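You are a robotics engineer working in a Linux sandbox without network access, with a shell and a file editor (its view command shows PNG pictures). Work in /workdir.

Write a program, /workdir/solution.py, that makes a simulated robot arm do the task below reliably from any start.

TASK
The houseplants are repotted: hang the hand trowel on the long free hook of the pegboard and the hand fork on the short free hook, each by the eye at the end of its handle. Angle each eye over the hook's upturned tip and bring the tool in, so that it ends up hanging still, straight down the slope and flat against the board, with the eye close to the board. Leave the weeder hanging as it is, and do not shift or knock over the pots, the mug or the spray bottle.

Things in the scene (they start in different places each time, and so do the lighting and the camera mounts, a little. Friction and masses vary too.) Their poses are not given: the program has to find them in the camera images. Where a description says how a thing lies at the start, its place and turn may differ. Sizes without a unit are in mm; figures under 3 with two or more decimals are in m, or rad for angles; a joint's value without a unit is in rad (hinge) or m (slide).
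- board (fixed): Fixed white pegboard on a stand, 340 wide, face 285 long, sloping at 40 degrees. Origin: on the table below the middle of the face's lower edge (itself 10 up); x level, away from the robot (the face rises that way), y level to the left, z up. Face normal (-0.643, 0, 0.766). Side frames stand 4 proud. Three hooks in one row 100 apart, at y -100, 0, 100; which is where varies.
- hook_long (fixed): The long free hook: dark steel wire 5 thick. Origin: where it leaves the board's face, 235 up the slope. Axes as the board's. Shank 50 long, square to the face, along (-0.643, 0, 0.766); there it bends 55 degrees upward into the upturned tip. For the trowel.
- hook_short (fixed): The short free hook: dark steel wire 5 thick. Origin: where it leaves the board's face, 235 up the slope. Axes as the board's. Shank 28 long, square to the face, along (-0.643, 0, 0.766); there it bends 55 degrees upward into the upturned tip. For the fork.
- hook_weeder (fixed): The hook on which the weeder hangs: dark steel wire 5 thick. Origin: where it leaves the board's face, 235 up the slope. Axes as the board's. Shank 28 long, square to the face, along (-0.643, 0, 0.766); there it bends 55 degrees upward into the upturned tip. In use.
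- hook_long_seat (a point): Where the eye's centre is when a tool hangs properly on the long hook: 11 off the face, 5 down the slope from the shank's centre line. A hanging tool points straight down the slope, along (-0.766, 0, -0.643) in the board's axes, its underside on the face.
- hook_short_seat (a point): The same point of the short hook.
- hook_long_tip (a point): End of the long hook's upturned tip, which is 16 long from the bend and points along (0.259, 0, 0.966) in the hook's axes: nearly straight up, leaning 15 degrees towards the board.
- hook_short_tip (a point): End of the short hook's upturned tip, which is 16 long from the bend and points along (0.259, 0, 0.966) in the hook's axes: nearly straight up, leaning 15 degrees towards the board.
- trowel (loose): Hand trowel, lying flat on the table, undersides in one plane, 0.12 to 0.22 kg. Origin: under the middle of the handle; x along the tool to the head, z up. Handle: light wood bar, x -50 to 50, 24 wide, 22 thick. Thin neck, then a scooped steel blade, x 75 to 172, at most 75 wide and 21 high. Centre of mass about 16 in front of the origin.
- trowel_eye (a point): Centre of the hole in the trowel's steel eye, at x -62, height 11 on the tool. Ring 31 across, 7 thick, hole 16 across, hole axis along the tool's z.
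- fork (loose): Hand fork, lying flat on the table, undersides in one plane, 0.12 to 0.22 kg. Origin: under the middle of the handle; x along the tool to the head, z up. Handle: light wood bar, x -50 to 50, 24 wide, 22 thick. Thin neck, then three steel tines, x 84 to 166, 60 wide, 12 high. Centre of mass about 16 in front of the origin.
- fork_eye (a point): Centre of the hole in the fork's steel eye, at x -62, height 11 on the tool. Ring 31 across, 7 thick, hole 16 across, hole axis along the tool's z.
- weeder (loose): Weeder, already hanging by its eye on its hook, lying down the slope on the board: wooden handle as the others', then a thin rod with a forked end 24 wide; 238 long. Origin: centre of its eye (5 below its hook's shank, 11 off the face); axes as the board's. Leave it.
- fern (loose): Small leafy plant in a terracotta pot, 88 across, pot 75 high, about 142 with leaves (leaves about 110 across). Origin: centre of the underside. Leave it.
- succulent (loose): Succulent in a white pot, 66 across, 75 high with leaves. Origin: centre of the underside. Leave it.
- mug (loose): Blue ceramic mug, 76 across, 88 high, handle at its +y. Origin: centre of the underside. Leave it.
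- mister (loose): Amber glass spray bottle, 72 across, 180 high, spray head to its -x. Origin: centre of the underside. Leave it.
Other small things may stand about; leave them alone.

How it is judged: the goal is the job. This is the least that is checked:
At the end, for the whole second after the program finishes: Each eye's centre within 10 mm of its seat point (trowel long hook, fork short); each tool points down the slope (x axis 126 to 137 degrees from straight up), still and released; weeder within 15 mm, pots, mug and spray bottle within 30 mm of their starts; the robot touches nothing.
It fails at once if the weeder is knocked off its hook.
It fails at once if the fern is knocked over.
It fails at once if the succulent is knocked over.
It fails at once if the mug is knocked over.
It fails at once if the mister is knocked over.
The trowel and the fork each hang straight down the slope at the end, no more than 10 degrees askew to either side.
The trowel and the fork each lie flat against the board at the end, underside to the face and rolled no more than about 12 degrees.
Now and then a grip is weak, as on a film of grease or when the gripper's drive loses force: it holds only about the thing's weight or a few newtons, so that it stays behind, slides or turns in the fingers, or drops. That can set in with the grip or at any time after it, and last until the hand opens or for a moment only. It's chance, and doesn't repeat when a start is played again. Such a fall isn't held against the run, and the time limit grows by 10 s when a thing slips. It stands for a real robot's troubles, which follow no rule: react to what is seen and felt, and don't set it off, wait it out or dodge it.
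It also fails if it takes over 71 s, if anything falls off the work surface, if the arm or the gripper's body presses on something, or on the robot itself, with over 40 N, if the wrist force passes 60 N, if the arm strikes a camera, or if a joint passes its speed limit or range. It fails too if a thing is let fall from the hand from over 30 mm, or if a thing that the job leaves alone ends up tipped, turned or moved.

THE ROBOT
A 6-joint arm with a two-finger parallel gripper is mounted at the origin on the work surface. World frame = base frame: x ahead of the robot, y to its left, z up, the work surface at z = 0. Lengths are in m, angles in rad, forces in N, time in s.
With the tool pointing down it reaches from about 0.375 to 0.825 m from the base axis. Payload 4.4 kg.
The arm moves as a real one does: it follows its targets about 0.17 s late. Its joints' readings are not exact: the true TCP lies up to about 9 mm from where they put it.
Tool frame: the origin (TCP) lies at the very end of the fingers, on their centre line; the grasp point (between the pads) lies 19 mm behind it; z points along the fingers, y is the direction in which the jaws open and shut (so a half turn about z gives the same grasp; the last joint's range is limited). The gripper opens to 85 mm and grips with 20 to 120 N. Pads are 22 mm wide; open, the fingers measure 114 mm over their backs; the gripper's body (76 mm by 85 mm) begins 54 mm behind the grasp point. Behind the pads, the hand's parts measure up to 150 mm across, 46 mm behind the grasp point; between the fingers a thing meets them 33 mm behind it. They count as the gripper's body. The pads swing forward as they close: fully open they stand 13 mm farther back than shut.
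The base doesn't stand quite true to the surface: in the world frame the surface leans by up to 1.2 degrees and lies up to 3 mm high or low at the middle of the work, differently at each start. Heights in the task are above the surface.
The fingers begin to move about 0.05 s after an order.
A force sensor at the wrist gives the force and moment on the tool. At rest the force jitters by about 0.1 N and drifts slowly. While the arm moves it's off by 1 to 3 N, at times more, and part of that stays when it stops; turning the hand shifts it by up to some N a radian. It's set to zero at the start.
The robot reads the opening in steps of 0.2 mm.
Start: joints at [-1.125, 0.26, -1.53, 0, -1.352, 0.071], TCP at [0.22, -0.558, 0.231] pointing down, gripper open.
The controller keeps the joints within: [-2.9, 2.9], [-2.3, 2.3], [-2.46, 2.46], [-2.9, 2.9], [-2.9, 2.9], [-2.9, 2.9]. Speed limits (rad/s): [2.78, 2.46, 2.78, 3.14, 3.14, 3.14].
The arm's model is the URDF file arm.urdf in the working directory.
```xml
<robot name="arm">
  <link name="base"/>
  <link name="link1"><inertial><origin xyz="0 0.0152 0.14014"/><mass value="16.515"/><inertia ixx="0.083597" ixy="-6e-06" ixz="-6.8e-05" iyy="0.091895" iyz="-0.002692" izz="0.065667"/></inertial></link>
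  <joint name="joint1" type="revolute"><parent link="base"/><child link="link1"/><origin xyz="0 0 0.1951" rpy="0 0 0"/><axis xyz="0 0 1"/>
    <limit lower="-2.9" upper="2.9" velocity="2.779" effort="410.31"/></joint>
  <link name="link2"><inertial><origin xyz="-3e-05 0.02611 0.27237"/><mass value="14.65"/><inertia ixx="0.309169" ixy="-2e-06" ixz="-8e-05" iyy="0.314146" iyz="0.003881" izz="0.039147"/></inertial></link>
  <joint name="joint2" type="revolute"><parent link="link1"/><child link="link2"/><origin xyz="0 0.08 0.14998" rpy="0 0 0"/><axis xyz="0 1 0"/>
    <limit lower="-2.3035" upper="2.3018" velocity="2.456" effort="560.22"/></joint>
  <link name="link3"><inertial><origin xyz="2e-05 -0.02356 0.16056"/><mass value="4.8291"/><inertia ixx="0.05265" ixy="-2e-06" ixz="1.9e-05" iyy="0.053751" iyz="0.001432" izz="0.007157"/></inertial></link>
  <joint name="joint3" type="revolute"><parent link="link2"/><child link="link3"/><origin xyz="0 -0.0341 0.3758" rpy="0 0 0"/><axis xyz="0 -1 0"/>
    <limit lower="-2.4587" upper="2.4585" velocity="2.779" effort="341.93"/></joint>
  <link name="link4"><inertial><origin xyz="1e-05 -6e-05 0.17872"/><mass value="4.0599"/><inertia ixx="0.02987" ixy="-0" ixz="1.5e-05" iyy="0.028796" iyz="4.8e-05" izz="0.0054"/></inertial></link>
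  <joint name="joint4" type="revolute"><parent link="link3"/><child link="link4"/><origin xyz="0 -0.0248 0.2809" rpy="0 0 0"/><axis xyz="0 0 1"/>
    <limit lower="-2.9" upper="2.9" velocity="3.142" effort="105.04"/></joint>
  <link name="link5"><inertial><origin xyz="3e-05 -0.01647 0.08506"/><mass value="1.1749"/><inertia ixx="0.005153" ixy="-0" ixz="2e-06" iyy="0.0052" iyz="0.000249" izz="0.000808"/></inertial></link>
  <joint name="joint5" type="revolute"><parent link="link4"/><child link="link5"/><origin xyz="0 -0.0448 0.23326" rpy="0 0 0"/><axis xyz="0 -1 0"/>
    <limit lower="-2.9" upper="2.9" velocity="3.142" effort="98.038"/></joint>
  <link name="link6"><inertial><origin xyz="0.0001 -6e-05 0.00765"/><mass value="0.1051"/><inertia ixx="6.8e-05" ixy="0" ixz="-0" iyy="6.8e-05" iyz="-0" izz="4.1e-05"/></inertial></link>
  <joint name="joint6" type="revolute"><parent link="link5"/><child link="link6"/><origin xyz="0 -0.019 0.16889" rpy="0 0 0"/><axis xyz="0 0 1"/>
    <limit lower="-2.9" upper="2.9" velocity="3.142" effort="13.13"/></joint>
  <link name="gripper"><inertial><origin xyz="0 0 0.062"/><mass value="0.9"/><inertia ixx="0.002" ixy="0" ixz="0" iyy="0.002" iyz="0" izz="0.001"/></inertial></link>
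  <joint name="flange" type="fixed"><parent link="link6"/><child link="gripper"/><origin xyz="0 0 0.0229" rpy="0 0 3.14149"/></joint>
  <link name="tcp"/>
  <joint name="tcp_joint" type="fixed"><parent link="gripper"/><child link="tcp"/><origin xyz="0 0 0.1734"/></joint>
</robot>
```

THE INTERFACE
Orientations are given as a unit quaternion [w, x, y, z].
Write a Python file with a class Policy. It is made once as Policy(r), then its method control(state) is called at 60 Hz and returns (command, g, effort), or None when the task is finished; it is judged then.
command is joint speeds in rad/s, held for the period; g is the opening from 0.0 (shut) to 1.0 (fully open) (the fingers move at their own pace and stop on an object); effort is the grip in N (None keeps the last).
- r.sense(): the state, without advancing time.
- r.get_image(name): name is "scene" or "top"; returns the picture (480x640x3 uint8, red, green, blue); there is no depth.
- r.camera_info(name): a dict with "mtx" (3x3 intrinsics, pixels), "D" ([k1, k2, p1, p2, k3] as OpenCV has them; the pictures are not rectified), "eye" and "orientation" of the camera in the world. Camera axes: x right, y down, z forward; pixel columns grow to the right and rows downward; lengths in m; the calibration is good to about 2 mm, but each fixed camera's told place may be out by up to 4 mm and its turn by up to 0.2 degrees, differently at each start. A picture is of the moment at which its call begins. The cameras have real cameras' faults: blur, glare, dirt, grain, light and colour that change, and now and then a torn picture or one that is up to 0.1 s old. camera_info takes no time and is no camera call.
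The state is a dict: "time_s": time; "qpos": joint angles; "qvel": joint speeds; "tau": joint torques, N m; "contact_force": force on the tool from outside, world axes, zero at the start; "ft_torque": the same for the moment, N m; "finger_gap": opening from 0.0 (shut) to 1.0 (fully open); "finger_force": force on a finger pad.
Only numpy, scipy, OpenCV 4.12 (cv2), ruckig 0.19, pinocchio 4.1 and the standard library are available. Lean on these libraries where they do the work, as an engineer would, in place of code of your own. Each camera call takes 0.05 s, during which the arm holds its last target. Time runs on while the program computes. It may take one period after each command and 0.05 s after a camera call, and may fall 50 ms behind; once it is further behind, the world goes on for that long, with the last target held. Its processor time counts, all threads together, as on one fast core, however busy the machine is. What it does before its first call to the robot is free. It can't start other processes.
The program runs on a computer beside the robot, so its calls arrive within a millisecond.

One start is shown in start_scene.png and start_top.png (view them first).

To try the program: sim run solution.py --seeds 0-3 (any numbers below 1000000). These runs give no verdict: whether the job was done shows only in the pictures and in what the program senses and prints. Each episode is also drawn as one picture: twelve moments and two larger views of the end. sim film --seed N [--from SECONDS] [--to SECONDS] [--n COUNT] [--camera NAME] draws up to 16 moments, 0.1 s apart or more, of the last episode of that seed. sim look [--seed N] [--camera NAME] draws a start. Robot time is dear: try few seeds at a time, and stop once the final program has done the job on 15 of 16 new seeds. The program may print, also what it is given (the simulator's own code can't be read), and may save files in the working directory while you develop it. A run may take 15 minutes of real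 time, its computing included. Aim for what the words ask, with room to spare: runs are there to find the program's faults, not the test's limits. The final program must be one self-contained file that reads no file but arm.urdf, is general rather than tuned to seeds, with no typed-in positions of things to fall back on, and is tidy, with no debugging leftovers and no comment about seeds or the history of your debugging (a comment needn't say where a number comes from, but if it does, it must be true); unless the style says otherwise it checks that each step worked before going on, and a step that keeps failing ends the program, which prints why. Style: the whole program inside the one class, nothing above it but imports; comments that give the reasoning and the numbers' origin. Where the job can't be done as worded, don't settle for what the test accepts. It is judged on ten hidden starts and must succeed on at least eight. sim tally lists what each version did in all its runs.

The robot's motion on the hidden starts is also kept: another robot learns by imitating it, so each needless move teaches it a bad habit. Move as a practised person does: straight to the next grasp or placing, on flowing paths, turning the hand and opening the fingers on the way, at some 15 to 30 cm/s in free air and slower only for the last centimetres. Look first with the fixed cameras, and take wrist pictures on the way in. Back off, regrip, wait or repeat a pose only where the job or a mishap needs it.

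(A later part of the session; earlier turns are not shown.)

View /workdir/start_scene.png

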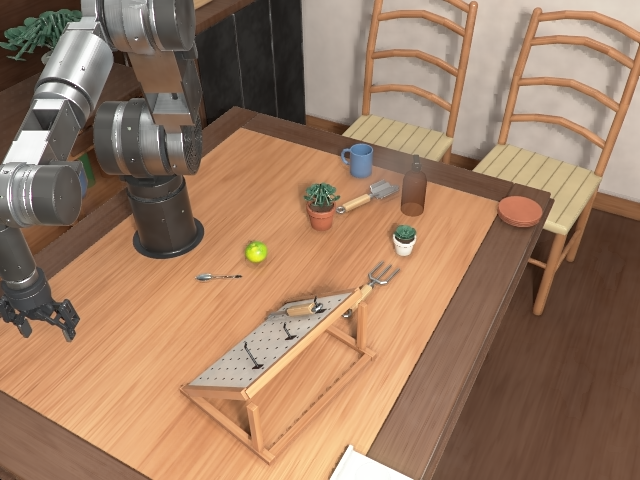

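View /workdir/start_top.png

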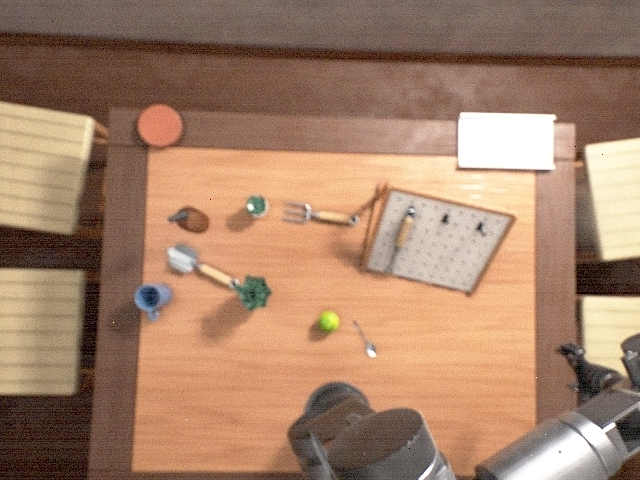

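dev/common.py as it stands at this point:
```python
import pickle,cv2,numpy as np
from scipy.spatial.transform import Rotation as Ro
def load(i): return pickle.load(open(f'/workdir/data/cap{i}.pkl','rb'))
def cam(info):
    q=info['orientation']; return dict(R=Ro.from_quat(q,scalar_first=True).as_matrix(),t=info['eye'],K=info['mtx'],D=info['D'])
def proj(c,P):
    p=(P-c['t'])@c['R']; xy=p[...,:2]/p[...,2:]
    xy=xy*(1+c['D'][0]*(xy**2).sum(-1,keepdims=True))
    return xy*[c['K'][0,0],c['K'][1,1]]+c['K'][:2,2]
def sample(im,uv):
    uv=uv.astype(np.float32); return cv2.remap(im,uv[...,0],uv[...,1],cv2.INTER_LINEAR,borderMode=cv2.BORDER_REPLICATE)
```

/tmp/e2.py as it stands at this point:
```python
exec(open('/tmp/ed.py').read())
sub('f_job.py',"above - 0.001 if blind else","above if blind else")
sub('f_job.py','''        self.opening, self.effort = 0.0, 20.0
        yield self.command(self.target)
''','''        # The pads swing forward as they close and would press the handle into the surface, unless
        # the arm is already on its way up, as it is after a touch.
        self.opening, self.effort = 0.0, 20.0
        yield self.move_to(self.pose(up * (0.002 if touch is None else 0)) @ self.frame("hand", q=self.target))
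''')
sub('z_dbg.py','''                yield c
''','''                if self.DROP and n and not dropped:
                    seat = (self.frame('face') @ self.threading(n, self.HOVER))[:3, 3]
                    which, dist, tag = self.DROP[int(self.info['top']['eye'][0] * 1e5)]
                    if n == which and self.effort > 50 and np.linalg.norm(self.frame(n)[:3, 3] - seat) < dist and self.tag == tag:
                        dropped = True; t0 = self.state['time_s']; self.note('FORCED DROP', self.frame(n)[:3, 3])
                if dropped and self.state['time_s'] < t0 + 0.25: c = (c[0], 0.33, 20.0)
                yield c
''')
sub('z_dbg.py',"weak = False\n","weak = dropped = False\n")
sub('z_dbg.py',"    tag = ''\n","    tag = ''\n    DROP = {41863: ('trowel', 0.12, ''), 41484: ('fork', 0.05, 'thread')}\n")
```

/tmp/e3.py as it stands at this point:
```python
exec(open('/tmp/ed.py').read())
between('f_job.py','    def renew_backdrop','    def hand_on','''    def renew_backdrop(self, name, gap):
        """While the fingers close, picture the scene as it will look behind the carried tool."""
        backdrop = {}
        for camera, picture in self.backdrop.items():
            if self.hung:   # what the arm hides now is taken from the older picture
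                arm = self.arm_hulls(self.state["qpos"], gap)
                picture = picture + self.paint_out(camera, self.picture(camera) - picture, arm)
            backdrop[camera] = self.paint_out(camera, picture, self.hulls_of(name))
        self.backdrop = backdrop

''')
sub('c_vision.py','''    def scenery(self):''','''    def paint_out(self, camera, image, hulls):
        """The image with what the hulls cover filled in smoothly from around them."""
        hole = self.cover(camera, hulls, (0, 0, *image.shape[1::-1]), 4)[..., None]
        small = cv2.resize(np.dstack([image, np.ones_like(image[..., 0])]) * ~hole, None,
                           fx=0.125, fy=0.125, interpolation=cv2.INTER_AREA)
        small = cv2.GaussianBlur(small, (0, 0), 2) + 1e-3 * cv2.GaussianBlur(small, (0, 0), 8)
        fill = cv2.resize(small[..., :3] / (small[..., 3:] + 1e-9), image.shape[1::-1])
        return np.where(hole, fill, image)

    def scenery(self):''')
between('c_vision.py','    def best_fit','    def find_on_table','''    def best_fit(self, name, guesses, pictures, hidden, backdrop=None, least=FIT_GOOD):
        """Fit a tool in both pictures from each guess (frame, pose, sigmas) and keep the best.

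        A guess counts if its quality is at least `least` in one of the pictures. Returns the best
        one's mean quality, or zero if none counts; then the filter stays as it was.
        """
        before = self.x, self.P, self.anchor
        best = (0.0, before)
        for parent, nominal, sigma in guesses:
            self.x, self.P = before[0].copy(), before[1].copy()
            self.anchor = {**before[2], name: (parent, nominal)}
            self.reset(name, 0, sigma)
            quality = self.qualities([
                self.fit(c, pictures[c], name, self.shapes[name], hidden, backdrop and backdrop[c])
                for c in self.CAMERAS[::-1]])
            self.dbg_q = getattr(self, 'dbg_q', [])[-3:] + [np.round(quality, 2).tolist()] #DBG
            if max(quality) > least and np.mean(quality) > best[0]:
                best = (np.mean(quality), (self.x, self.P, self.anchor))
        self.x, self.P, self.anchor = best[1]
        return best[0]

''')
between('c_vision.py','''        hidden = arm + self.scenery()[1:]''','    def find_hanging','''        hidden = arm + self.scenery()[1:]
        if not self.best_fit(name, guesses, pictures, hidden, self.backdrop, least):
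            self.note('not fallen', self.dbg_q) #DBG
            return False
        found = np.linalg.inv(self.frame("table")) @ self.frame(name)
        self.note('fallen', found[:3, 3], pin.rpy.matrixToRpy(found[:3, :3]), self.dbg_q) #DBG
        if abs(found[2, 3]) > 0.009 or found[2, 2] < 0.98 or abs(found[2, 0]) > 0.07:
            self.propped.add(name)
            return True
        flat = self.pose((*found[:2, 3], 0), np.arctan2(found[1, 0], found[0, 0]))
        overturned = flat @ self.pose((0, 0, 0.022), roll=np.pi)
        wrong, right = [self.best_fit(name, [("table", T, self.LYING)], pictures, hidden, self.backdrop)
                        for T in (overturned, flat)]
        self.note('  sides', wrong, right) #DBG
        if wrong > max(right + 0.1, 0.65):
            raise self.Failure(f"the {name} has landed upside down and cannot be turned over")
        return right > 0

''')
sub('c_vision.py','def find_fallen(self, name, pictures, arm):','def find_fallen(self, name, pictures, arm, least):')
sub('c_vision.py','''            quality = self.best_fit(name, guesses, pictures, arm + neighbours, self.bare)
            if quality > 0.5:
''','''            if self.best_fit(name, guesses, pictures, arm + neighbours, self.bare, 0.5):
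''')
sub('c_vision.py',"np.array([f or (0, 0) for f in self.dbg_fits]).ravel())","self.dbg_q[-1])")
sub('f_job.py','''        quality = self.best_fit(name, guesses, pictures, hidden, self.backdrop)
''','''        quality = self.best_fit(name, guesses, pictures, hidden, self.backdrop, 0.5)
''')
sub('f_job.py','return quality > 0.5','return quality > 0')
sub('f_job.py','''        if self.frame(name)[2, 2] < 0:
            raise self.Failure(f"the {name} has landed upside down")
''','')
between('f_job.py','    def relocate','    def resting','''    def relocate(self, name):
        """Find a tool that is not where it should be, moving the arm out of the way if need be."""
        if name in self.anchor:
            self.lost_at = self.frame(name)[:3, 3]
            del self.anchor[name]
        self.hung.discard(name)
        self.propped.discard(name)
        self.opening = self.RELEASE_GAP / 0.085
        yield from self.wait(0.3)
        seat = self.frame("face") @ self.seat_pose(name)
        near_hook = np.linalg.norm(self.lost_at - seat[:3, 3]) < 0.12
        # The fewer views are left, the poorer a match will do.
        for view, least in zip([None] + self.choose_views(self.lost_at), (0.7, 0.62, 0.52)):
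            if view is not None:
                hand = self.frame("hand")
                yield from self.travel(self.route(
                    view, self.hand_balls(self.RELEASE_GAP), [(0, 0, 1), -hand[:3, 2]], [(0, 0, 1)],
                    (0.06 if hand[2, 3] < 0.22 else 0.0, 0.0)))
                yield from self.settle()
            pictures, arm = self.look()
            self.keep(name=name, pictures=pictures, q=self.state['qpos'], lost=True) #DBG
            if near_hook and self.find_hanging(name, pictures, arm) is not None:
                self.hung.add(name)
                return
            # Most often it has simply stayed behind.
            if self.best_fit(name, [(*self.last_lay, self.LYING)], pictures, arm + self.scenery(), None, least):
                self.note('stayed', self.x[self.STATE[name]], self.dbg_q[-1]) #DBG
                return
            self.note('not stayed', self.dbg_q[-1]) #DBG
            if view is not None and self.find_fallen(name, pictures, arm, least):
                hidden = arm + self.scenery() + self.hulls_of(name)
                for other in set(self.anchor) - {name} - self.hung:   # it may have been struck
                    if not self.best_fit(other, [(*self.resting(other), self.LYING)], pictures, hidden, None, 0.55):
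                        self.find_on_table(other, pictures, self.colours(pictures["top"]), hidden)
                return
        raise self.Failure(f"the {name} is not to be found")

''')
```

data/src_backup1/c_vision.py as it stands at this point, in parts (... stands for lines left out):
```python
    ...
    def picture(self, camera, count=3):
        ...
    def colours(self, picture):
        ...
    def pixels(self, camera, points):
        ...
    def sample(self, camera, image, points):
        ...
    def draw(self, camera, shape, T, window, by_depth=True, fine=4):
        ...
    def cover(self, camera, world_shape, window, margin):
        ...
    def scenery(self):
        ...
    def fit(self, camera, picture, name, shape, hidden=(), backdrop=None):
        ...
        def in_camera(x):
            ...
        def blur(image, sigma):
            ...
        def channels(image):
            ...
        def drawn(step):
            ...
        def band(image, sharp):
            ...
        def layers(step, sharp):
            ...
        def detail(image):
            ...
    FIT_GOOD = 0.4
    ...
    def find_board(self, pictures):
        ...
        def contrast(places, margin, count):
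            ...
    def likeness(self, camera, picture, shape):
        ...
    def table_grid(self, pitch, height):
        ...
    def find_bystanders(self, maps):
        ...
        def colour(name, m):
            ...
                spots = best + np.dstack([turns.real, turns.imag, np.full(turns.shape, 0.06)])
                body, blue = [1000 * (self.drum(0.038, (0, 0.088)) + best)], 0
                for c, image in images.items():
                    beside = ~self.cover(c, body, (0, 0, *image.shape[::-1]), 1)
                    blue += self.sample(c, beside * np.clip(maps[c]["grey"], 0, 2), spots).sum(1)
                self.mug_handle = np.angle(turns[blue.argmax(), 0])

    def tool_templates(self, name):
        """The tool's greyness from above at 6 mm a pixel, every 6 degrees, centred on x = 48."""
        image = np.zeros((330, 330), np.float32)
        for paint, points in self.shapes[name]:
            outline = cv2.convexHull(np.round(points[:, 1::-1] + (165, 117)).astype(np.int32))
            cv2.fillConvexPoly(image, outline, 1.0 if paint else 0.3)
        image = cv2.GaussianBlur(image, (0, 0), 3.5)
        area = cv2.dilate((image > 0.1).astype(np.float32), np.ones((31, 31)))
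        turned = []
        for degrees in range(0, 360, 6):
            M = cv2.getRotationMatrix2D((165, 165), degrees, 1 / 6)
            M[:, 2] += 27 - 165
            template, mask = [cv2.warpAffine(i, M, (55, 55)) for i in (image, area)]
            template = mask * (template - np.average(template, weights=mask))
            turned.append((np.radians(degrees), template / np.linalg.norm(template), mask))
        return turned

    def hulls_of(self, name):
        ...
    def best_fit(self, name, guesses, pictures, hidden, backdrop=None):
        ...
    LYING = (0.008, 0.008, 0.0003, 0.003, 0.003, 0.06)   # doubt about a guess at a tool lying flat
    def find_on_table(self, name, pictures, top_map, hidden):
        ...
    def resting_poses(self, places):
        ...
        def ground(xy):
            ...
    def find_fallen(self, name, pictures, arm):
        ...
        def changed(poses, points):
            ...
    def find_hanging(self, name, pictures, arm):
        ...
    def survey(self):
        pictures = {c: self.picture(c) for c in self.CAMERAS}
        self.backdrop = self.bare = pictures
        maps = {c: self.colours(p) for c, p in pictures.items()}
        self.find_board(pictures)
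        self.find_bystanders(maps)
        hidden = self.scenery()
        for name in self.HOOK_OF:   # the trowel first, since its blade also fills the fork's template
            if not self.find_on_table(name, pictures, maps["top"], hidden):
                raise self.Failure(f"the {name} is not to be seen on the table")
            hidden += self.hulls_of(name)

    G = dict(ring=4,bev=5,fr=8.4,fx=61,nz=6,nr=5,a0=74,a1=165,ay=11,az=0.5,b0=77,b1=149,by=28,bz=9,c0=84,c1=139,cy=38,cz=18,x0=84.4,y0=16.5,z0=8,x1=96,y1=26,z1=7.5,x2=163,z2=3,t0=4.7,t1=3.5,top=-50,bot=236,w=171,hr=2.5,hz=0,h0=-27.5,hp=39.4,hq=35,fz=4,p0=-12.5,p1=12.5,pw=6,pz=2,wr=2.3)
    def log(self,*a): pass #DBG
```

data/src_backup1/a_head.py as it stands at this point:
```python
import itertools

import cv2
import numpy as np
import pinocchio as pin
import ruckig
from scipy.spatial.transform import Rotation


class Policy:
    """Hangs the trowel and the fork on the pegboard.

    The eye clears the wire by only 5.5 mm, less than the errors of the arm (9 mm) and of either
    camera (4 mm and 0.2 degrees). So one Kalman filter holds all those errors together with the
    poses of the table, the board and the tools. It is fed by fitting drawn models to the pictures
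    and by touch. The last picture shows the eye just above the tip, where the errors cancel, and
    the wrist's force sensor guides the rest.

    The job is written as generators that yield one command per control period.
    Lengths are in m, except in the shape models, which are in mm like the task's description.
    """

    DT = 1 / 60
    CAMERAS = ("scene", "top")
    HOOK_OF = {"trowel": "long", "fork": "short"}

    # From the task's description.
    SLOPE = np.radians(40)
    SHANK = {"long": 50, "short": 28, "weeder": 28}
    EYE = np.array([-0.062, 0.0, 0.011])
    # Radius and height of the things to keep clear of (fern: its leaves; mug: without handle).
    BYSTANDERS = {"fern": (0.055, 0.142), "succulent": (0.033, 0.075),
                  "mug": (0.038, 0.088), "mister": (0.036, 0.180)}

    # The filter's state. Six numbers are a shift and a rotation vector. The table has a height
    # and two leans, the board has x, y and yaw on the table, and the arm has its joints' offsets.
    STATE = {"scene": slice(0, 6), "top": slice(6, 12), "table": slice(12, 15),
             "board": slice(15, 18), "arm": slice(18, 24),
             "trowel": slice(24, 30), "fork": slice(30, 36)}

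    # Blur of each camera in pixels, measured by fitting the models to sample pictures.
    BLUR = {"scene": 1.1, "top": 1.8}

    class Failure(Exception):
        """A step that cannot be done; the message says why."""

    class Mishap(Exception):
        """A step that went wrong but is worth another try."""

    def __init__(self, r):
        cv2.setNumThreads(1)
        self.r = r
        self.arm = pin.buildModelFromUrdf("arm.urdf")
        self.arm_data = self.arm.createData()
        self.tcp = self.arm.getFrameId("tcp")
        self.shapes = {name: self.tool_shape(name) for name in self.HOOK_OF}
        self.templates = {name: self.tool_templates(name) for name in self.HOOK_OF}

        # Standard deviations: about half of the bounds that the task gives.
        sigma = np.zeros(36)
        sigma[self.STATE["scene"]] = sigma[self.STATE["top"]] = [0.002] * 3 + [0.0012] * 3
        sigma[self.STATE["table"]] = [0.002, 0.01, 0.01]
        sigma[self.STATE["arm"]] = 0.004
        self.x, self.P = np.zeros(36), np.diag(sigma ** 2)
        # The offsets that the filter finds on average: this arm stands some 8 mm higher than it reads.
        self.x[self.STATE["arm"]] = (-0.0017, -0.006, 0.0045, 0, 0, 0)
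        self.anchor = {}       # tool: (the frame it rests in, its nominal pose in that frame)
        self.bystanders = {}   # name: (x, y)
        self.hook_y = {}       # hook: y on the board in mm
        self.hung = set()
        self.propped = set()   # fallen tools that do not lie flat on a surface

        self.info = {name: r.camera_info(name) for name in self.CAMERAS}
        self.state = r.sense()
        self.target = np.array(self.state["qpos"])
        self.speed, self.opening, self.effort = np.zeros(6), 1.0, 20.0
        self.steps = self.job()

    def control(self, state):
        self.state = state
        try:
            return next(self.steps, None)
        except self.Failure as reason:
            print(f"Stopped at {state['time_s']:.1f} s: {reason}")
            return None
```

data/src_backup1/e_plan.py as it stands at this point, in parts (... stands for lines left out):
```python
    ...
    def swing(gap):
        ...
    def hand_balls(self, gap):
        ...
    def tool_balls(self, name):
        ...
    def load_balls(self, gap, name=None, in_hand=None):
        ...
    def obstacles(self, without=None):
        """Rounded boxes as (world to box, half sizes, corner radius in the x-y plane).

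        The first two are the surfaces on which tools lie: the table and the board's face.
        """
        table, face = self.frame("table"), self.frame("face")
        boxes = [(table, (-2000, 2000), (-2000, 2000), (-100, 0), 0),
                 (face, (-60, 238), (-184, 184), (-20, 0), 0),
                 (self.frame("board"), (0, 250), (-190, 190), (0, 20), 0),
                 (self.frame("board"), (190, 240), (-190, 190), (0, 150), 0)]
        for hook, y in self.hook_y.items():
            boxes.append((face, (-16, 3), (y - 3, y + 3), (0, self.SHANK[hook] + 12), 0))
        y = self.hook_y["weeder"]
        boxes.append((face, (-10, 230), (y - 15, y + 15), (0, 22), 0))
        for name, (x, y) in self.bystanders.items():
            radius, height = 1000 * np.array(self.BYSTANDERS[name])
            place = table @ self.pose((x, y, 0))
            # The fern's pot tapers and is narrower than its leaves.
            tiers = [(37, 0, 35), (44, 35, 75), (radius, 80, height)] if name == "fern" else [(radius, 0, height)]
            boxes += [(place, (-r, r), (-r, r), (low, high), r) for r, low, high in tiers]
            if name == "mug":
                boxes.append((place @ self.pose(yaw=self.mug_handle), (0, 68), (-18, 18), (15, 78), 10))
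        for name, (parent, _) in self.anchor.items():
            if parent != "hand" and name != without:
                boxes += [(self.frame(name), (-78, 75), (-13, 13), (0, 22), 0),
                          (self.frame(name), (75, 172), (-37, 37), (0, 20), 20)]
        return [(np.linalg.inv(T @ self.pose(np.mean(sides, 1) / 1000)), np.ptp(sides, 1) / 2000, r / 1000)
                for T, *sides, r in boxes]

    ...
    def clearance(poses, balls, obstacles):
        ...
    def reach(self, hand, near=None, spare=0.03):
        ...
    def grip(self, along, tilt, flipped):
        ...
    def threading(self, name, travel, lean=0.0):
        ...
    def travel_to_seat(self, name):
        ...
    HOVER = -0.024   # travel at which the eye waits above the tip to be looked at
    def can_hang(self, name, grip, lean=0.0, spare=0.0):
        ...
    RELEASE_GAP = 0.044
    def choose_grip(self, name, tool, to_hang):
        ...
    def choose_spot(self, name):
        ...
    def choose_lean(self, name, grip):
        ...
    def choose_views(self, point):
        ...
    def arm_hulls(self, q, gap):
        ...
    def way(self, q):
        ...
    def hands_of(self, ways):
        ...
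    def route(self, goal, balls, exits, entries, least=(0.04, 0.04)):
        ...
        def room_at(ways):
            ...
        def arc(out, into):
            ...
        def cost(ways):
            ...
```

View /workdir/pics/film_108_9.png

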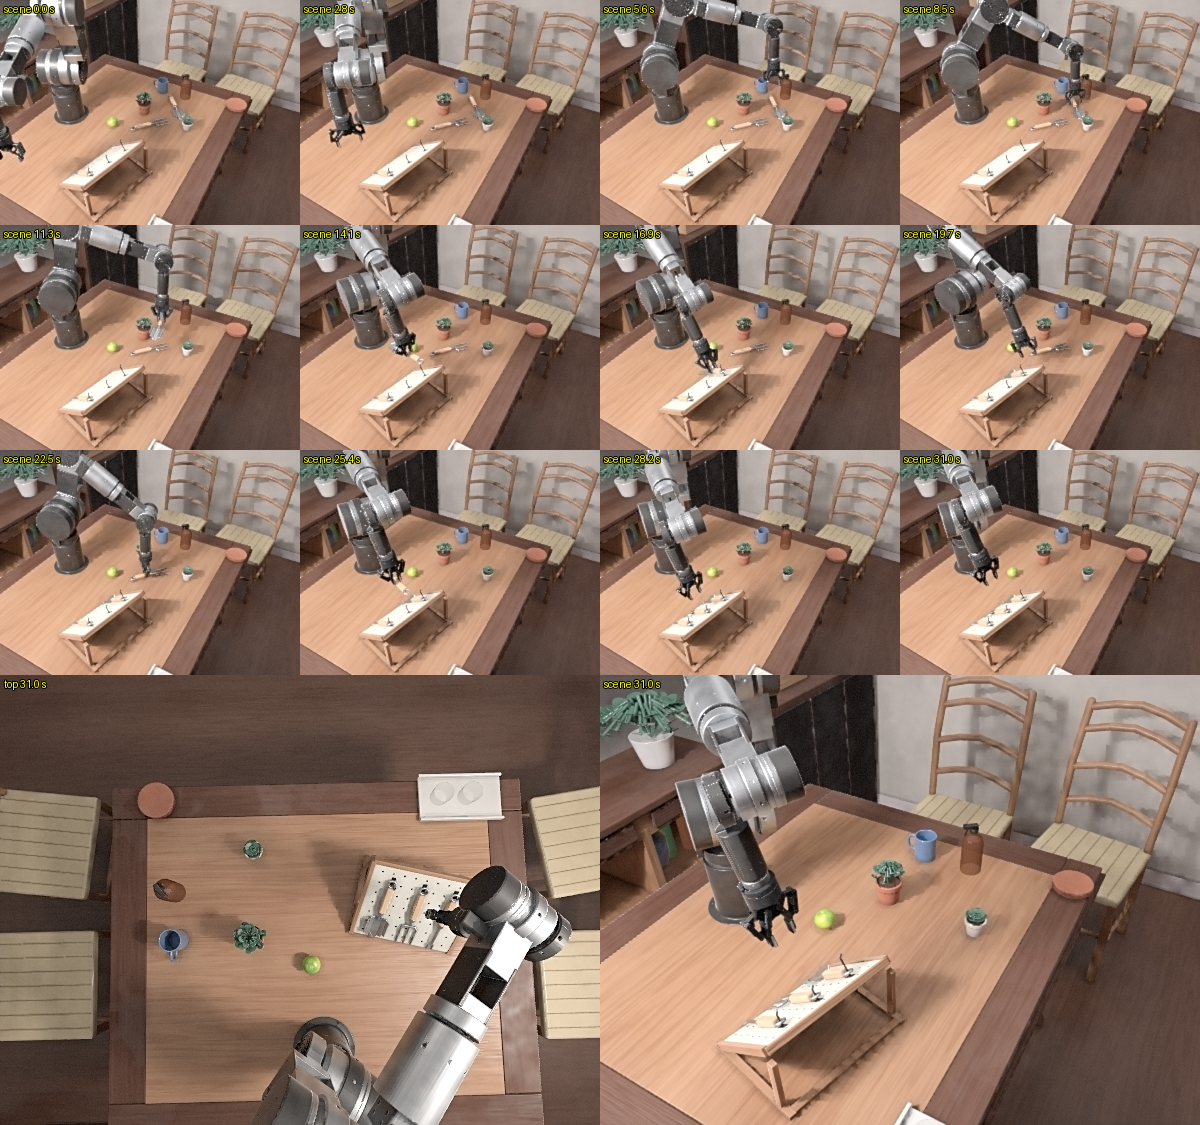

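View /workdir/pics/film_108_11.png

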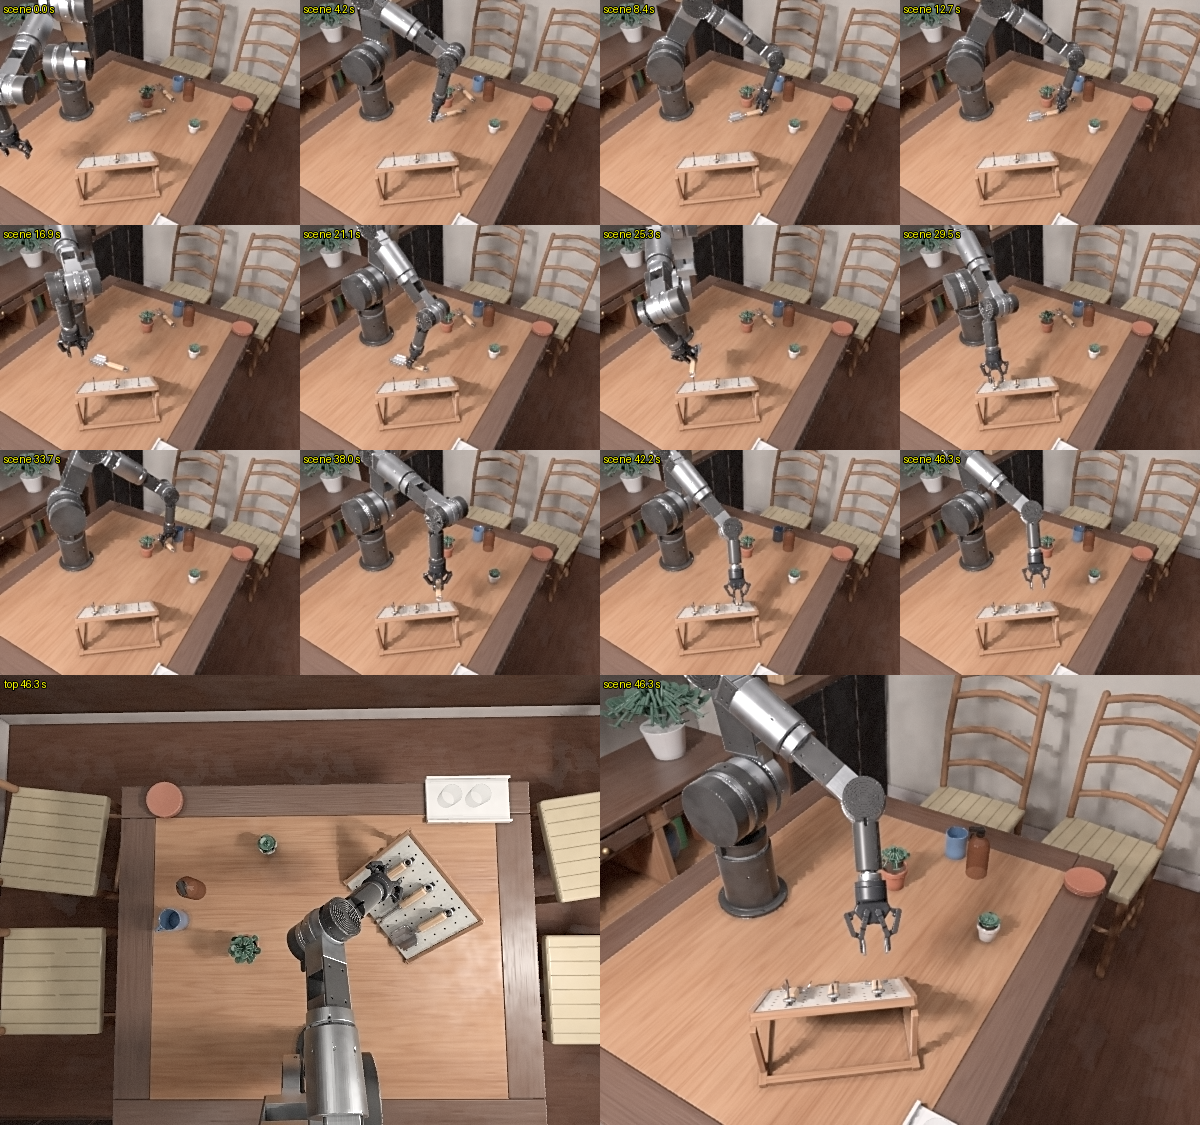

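```bash
cd /workdir; export OMP_NUM_THREADS=1; cat dev/off.py dev/cache.py dev/plan2.py; python3 - <<'EOF'
import sys;sys.path.insert(0,'dev')
import pickle,glob,numpy as np,cv2
d=pickle.load(open(sorted(glob.glob('data/cap*.pkl'))[0],'rb'));print({k:(type(v),getattr(v,'shape',None)) for k,v in d.items()})
EOF
```

```text
import sys,time; sys.path.insert(0,'dev')
from common import *
np.set_printoptions(precision=3,suppress=True,linewidth=200)
def cls():
    import glob
    ns={}; exec(''.join(open(f).read() for f in sorted(glob.glob('src/[a-z]_*.py'))),ns); return ns['Policy']
class R:
    def __init__(s,d): s.d=d; s.k={'top':0,'scene':0}
    def camera_info(s,n): return s.d[n+'_info']
    def sense(s): return s.d['state']
    def get_image(s,n): s.k[n]+=1; return s.d[n][(s.k[n]-1)%len(s.d[n])]
def overlay(p,cam,pic,shape,by_depth,size=(390,300)):
    d=p.dbg;l,t,w,h=d['window'];S=6
    im=cv2.resize(np.clip(np.exp(pic[t:t+h,l:l+w])-8,0,255).astype(np.uint8),None,fx=S,fy=S,interpolation=cv2.INTER_CUBIC)[...,::-1].copy()
    for k,pts in shape:
        at=(p.pixels(cam,p.apply(d['T'],pts/1000))-(l,t)+.5)*S-.5
        cv2.polylines(im,[cv2.convexHull(np.round(at).astype(np.int32))],True,(255,0,0),1)
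    s=min(size[0]/im.shape[1],size[1]/im.shape[0]);im=cv2.resize(im,None,fx=s,fy=s,interpolation=cv2.INTER_AREA)
    o=np.zeros((size[1],size[0],3),np.uint8);o[:im.shape[0],:im.shape[1]]=im[:size[1],:size[0]];return o
if __name__=='__main__':
    P=cls();ids=eval(sys.argv[1]);rows=[];fits=[];tops=[]
    for i in ids:
        d=load(i);p=P(R(d));row=[]
        def log(name,cam,pic,shape,bd):
            if p.dbg is None: row.append(np.zeros((220,300,3),np.uint8));print('   ',name,cam,'hidden');return
            print('   ',name,cam,'ex',np.array(p.dbg['ex']),'chi %.1f'%p.dbg['chi'],'step',p.dbg['step']*1000,'sd',p.dbg['sd']*1000,getattr(p,'dbg_match',''))
            row.append(overlay(p,cam,pic,shape,bd,(300,220)));fits.append((i,name,cam,p.dbg,p.hook_y));p.dbg=None
        p.log=log;t=time.process_time()
        try:p.survey()
        except P.Failure as e: print('FAIL',e)
        print(i,'t %.2f'%(time.process_time()-t),p.hook_y,np.sort(p.dbg_scores)[::-1][:3]-max(p.dbg_scores),'table',p.x[12:15]*1000,'cams',p.x[:12]*1000)
        while len(row)<6: row.append(row[0]*0)
        rows.append(np.hstack(row))
        im=d['top'][0][...,::-1].copy()
        for hl in p.scenery(): cv2.polylines(im,[cv2.convexHull(np.round(p.pixels('top',p.apply(np.linalg.inv(p.frame('top')),hl/1000))).astype(np.int32))],True,(255,0,0),1)
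        tops.append(im[140:360,120:420])
    for k in range(0,len(rows),6): cv2.imwrite(f'pics/o{k//6}.png',np.vstack(rows[k:k+6]))
    while len(tops)%6: tops.append(tops[0]*0)
    cv2.imwrite('pics/z.png',np.vstack([np.hstack(tops[k:k+6]) for k in range(0,len(tops),6)]))
from off import *
from multiprocessing import Pool
import glob
P=cls()
def one(i):
    p=P(R(load(i)));p.survey();return {k:getattr(p,k) for k in('x','P','anchor','bystanders','hook_y','info','mug_handle')}
with Pool(4) as pool: pickle.dump(pool.map(one,range(len(glob.glob('data/cap*')))),open('data/cache.pkl','wb'))
from off import *
from multiprocessing import Pool
import copy
P=cls();C=pickle.load(open('data/cache.pkl','rb'));p=P(R(load(0)));q0=p.target.copy()
def one(i):
    # ideal arm: follows targets exactly; checks the planned paths' clearance
    for k,v in copy.deepcopy(C[i]).items(): setattr(p,k,v)
    d=load(i);p.r=R(d);p.backdrop={c:p.picture(c) for c in p.CAMERAS};p.hung=set()
    p.target=q0.copy();out=[f'{i}'];p.note=lambda*a:None
    def at(q): p.target=q.copy();p.state=dict(p.state,qpos=q.copy())
    def travel(hands,gap=None):
        n=p.held();b=p.load_balls(gap or .024,n,n and np.linalg.inv(p.hand_on(n)));room=p.clearance(hands[::3],b,p.obstacles());q=p.target;Q=[]
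        for h in hands:q=p.solve(h,q);Q.append(q)
        Q=np.array(Q);v=(np.abs(np.diff(Q,axis=0))*60/p.arm.velocityLimit).max();lim=(p.JOINT_RANGE-np.abs(Q)).min()
        if len(sys.argv)>2: print(p.dbg_route,'\n',np.c_[p.dbg_ways[::9],Q[::9]])
        k=room[:,2:].min(0).argmin()+2
        out.append('[%.1fs viol%.0f min%.0f@%d v%.2f%s]'%(len(hands)/60,p.dbg_route[1]/.15,room[:,k].min()*1000,k,v,' LIM' if lim<0 else ''));at(q);return;yield
    p.travel=travel;at(q0)
    def pick(n,g,gap,q):
        hand=p.frame(n)@g;now=p.frame('hand')
        list(travel(p.route(q,p.hand_balls(gap),[-now[:3,2],(0,0,1)],[-hand[:3,2],p.frame(n)[:3,2]],(.04 if now[2,3]<.22 else 0,.05)),gap))
        h=p.hung;p.hung=set();p.renew_backdrop(n,gap);p.hung=h;p.reanchor(n,'hand',np.linalg.inv(g),(1,0,1,0,1,0),[0]*6)
    try:
      for n in p.HOOK_OF:
        c=p.choose_grip(n,p.frame(n),True)
        if c is None:
            c=p.choose_grip(n,p.frame(n),False)
            if c is None: out.append('NOFETCH');break
            out.append('FETCH x%.0f tilt%.0f gap%s'%(c[0][0,3]*1000,-np.degrees(np.arcsin(c[0][0,2])),c[1]));pick(n,*c);a=p.frame(n)
            t=time.process_time();q=p.choose_spot(n);t=time.process_time()-t;list(p.carry(n,q))
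            T=np.linalg.inv(p.frame('table'))@p.frame(n);T[2,3]=0;p.anchor[n]=('table',T);p.x[p.STATE[n]]=0;out.append('moved %s t%.2f'%(p.difference(a,p.frame(n))[[0,1,5]].round(2),t))
            c=p.choose_grip(n,p.frame(n),True)
        pick(n,*c);lean,q=p.choose_lean(n,p.hand_on(n));list(p.carry(n,q))
        at(p.solve(p.frame('face')@p.threading(n,p.travel_to_seat(n),lean)@p.hand_on(n),q));p.anchor[n]=('face',p.seat_pose(n));p.x[p.STATE[n]]=0
    except P.Failure as e: out.append(str(e))
    return ' '.join(out)
with Pool(4) as pool: print('\n'.join(pool.map(one,eval(sys.argv[1]))))
{'state': (<class 'dict'>, None), 'scene_info': (<class 'dict'>, None), 'scene': (<class 'list'>, None), 'top_info': (<class 'dict'>, None), 'top': (<class 'list'>, None)}
```

```bash
cd /workdir; export OMP_NUM_THREADS=1; python3 - <<'EOF'
import sys;sys.path.insert(0,'dev')
from common import *
T=[]
for i in range(64):
    im=load(i)['top'][0][150:400,140:500,::-1].copy();im=cv2.resize(im,None,fx=.66,fy=.66,interpolation=cv2.INTER_AREA);cv2.putText(im,str(i),(2,14),0,.5,(255,0,0),2);T.append(im)
cv2.imwrite('pics/z.png',np.vstack([np.hstack(T[k:k+8]) for k in range(0,64,8)]))
EOF
```

View /workdir/pics/z.png

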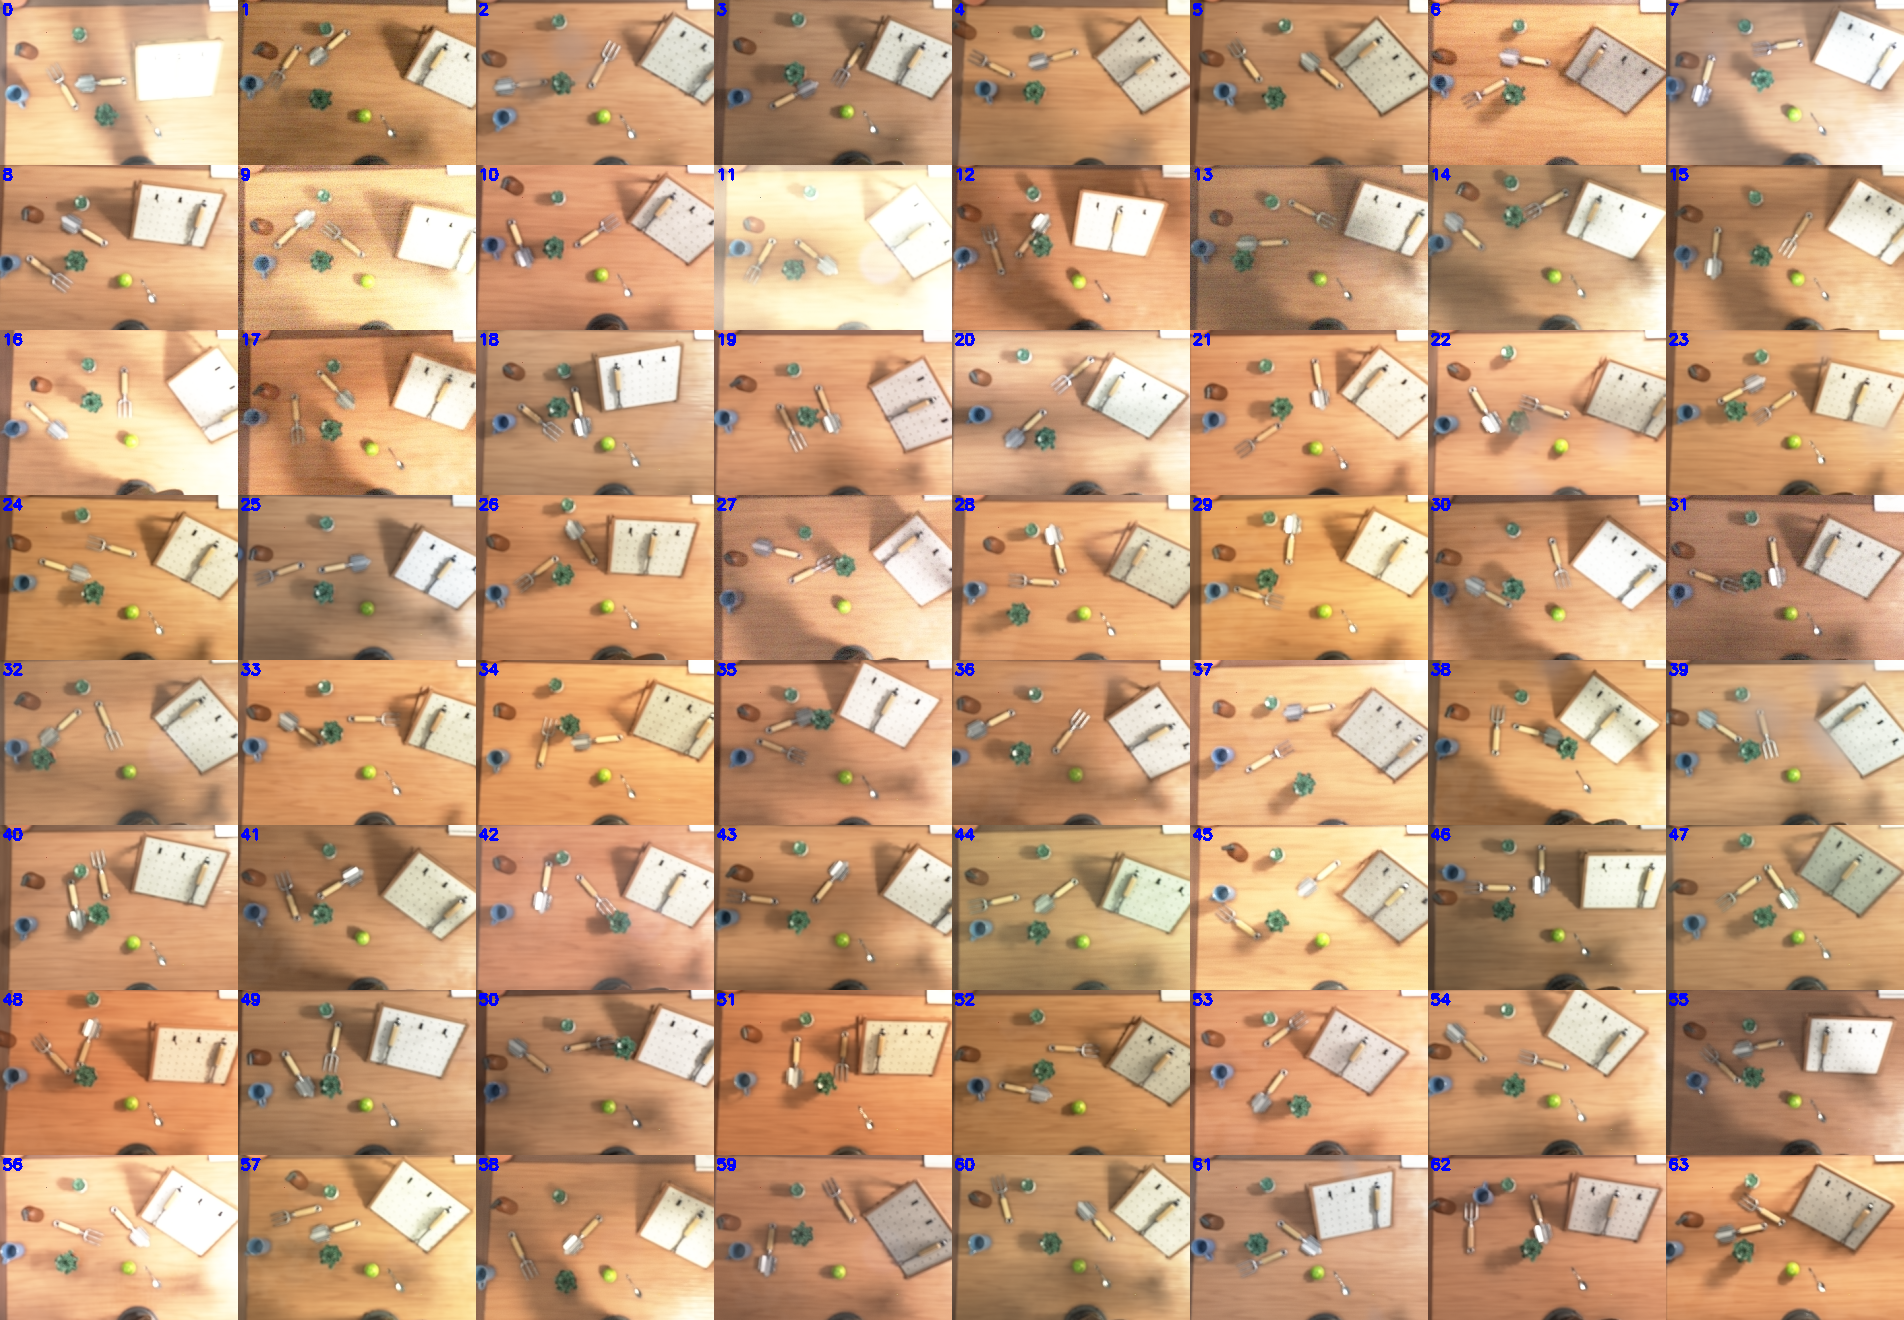

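```bash
cd /workdir; export OMP_NUM_THREADS=1 OPENBLAS_NUM_THREADS=1; cat > /tmp/e5.py <<'EOF'
exec(open('/tmp/ed.py').read())
sub('c_vision.py','''    def tool_templates''','''    def find_clutter(self, top_map, known):
        """Unlisted things over 30 mm across, of a hue that neither table nor steel nor glare has."""
        grid = self.table_grid(0.006, 0.03)
        hue = np.abs(top_map["green"]) * ~self.cover("top", known, (0, 0, 640, 480), 3)
        odd = (self.sample("top", hue, grid) > 0.3) & (np.linalg.norm(grid, axis=2) < 0.8)
        odd = cv2.morphologyEx(odd.astype(np.uint8), cv2.MORPH_OPEN, np.ones((5, 5)))
        _, _, stats, centres = cv2.connectedComponentsWithStats(odd)
        for (*_, width, length, _), (j, i) in zip(stats[1:], np.round(centres[1:]).astype(int)):
            self.clutter.append((*grid[i, j, :2], 0.003 * max(width, length) + 0.005))

    def tool_templates''')
sub('c_vision.py','''            hidden += self.hulls_of(name)
''','''            hidden += self.hulls_of(name)
        self.find_clutter(maps["top"], hidden + self.arm_hulls(self.state["qpos"], self.gap()))
''')
sub('a_head.py','''        self.hook_y = {} ''','''        self.clutter = []      # (x, y, radius) of unlisted things
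        self.hook_y = {} ''')
sub('e_plan.py','''        for name, (parent, _) in self.anchor.items():
            if parent != "hand"''','''        for x, y, r in 1000 * np.reshape(self.clutter, (-1, 3)):   # taken to be as high as wide
            boxes.append((table, (x - r, x + r), (y - r, y + r), (0, 2 * r), r))
        for name, (parent, _) in self.anchor.items():
            if parent != "hand"''')
EOF
python3 /tmp/e5.py; sed -i "s/'mug_handle')/'mug_handle','clutter')/" dev/cache.py; python3 dev/cache.py; python3 - <<'EOF'
import pickle,numpy as np
for i,c in enumerate(pickle.load(open('data/cache.pkl','rb'))): print(i,np.round(np.array(c['clutter'])*1000).tolist(),end='; ')
EOF
```

```text
0 []; 1 [[292.0, 36.0, 41.0]]; 2 [[292.0, 36.0, 41.0]]; 3 [[292.0, 36.0, 41.0]]; 4 []; 5 []; 6 []; 7 [[292.0, 35.0, 38.0]]; 8 [[292.0, 30.0, 41.0]]; 9 [[292.0, 48.0, 29.0]]; 10 [[299.0, 42.0, 38.0]]; 11 []; 12 [[292.0, 42.0, 38.0]]; 13 [[298.0, 36.0, 38.0]]; 14 [[292.0, 42.0, 35.0]]; 15 [[292.0, 35.0, 38.0]]; 16 [[297.0, 42.0, 35.0]]; 17 [[292.0, 36.0, 35.0]]; 18 [[292.0, 41.0, 41.0]]; 19 []; 20 []; 21 [[292.0, 42.0, 38.0]]; 22 [[292.0, 36.0, 38.0]]; 23 [[292.0, 36.0, 38.0]]; 24 [[286.0, 42.0, 35.0]]; 25 [[292.0, 36.0, 41.0]]; 26 [[292.0, 36.0, 38.0]]; 27 [[292.0, 36.0, 38.0]]; 28 [[292.0, 42.0, 35.0]]; 29 [[292.0, 42.0, 32.0]]; 30 [[292.0, 36.0, 38.0]]; 31 [[291.0, 36.0, 38.0]]; 32 [[292.0, 42.0, 35.0]]; 33 [[292.0, 36.0, 35.0]]; 34 [[292.0, 30.0, 35.0]]; 35 [[292.0, 36.0, 38.0]]; 36 [[292.0, 36.0, 38.0]]; 37 []; 38 []; 39 [[292.0, 36.0, 38.0]]; 40 [[292.0, 36.0, 38.0]]; 41 [[292.0, 36.0, 38.0]]; 42 []; 43 [[292.0, 42.0, 38.0]]; 44 [[292.0, 36.0, 38.0]]; 45 [[286.0, 36.0, 32.0]]; 46 [[292.0, 36.0, 38.0]]; 47 [[292.0, 36.0, 38.0]]; 48 [[298.0, 30.0, 35.0]]; 49 [[292.0, 36.0, 38.0]]; 50 [[292.0, 35.0, 38.0]]; 51 []; 52 [[292.0, 36.0, 35.0]]; 53 []; 54 [[292.0, 36.0, 38.0]]; 55 [[286.0, 36.0, 38.0]]; 56 [[292.0, 36.0, 35.0]]; 57 [[291.0, 36.0, 38.0]]; 58 [[292.0, 29.0, 35.0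]]; 59 [[292.0, 36.0, 35.0]]; 60 [[292.0, 36.0, 35.0]]; 61 [[292.0, 36.0, 38.0]]; 62 []; 63 [[292.0, 36.0, 38.0]];
```

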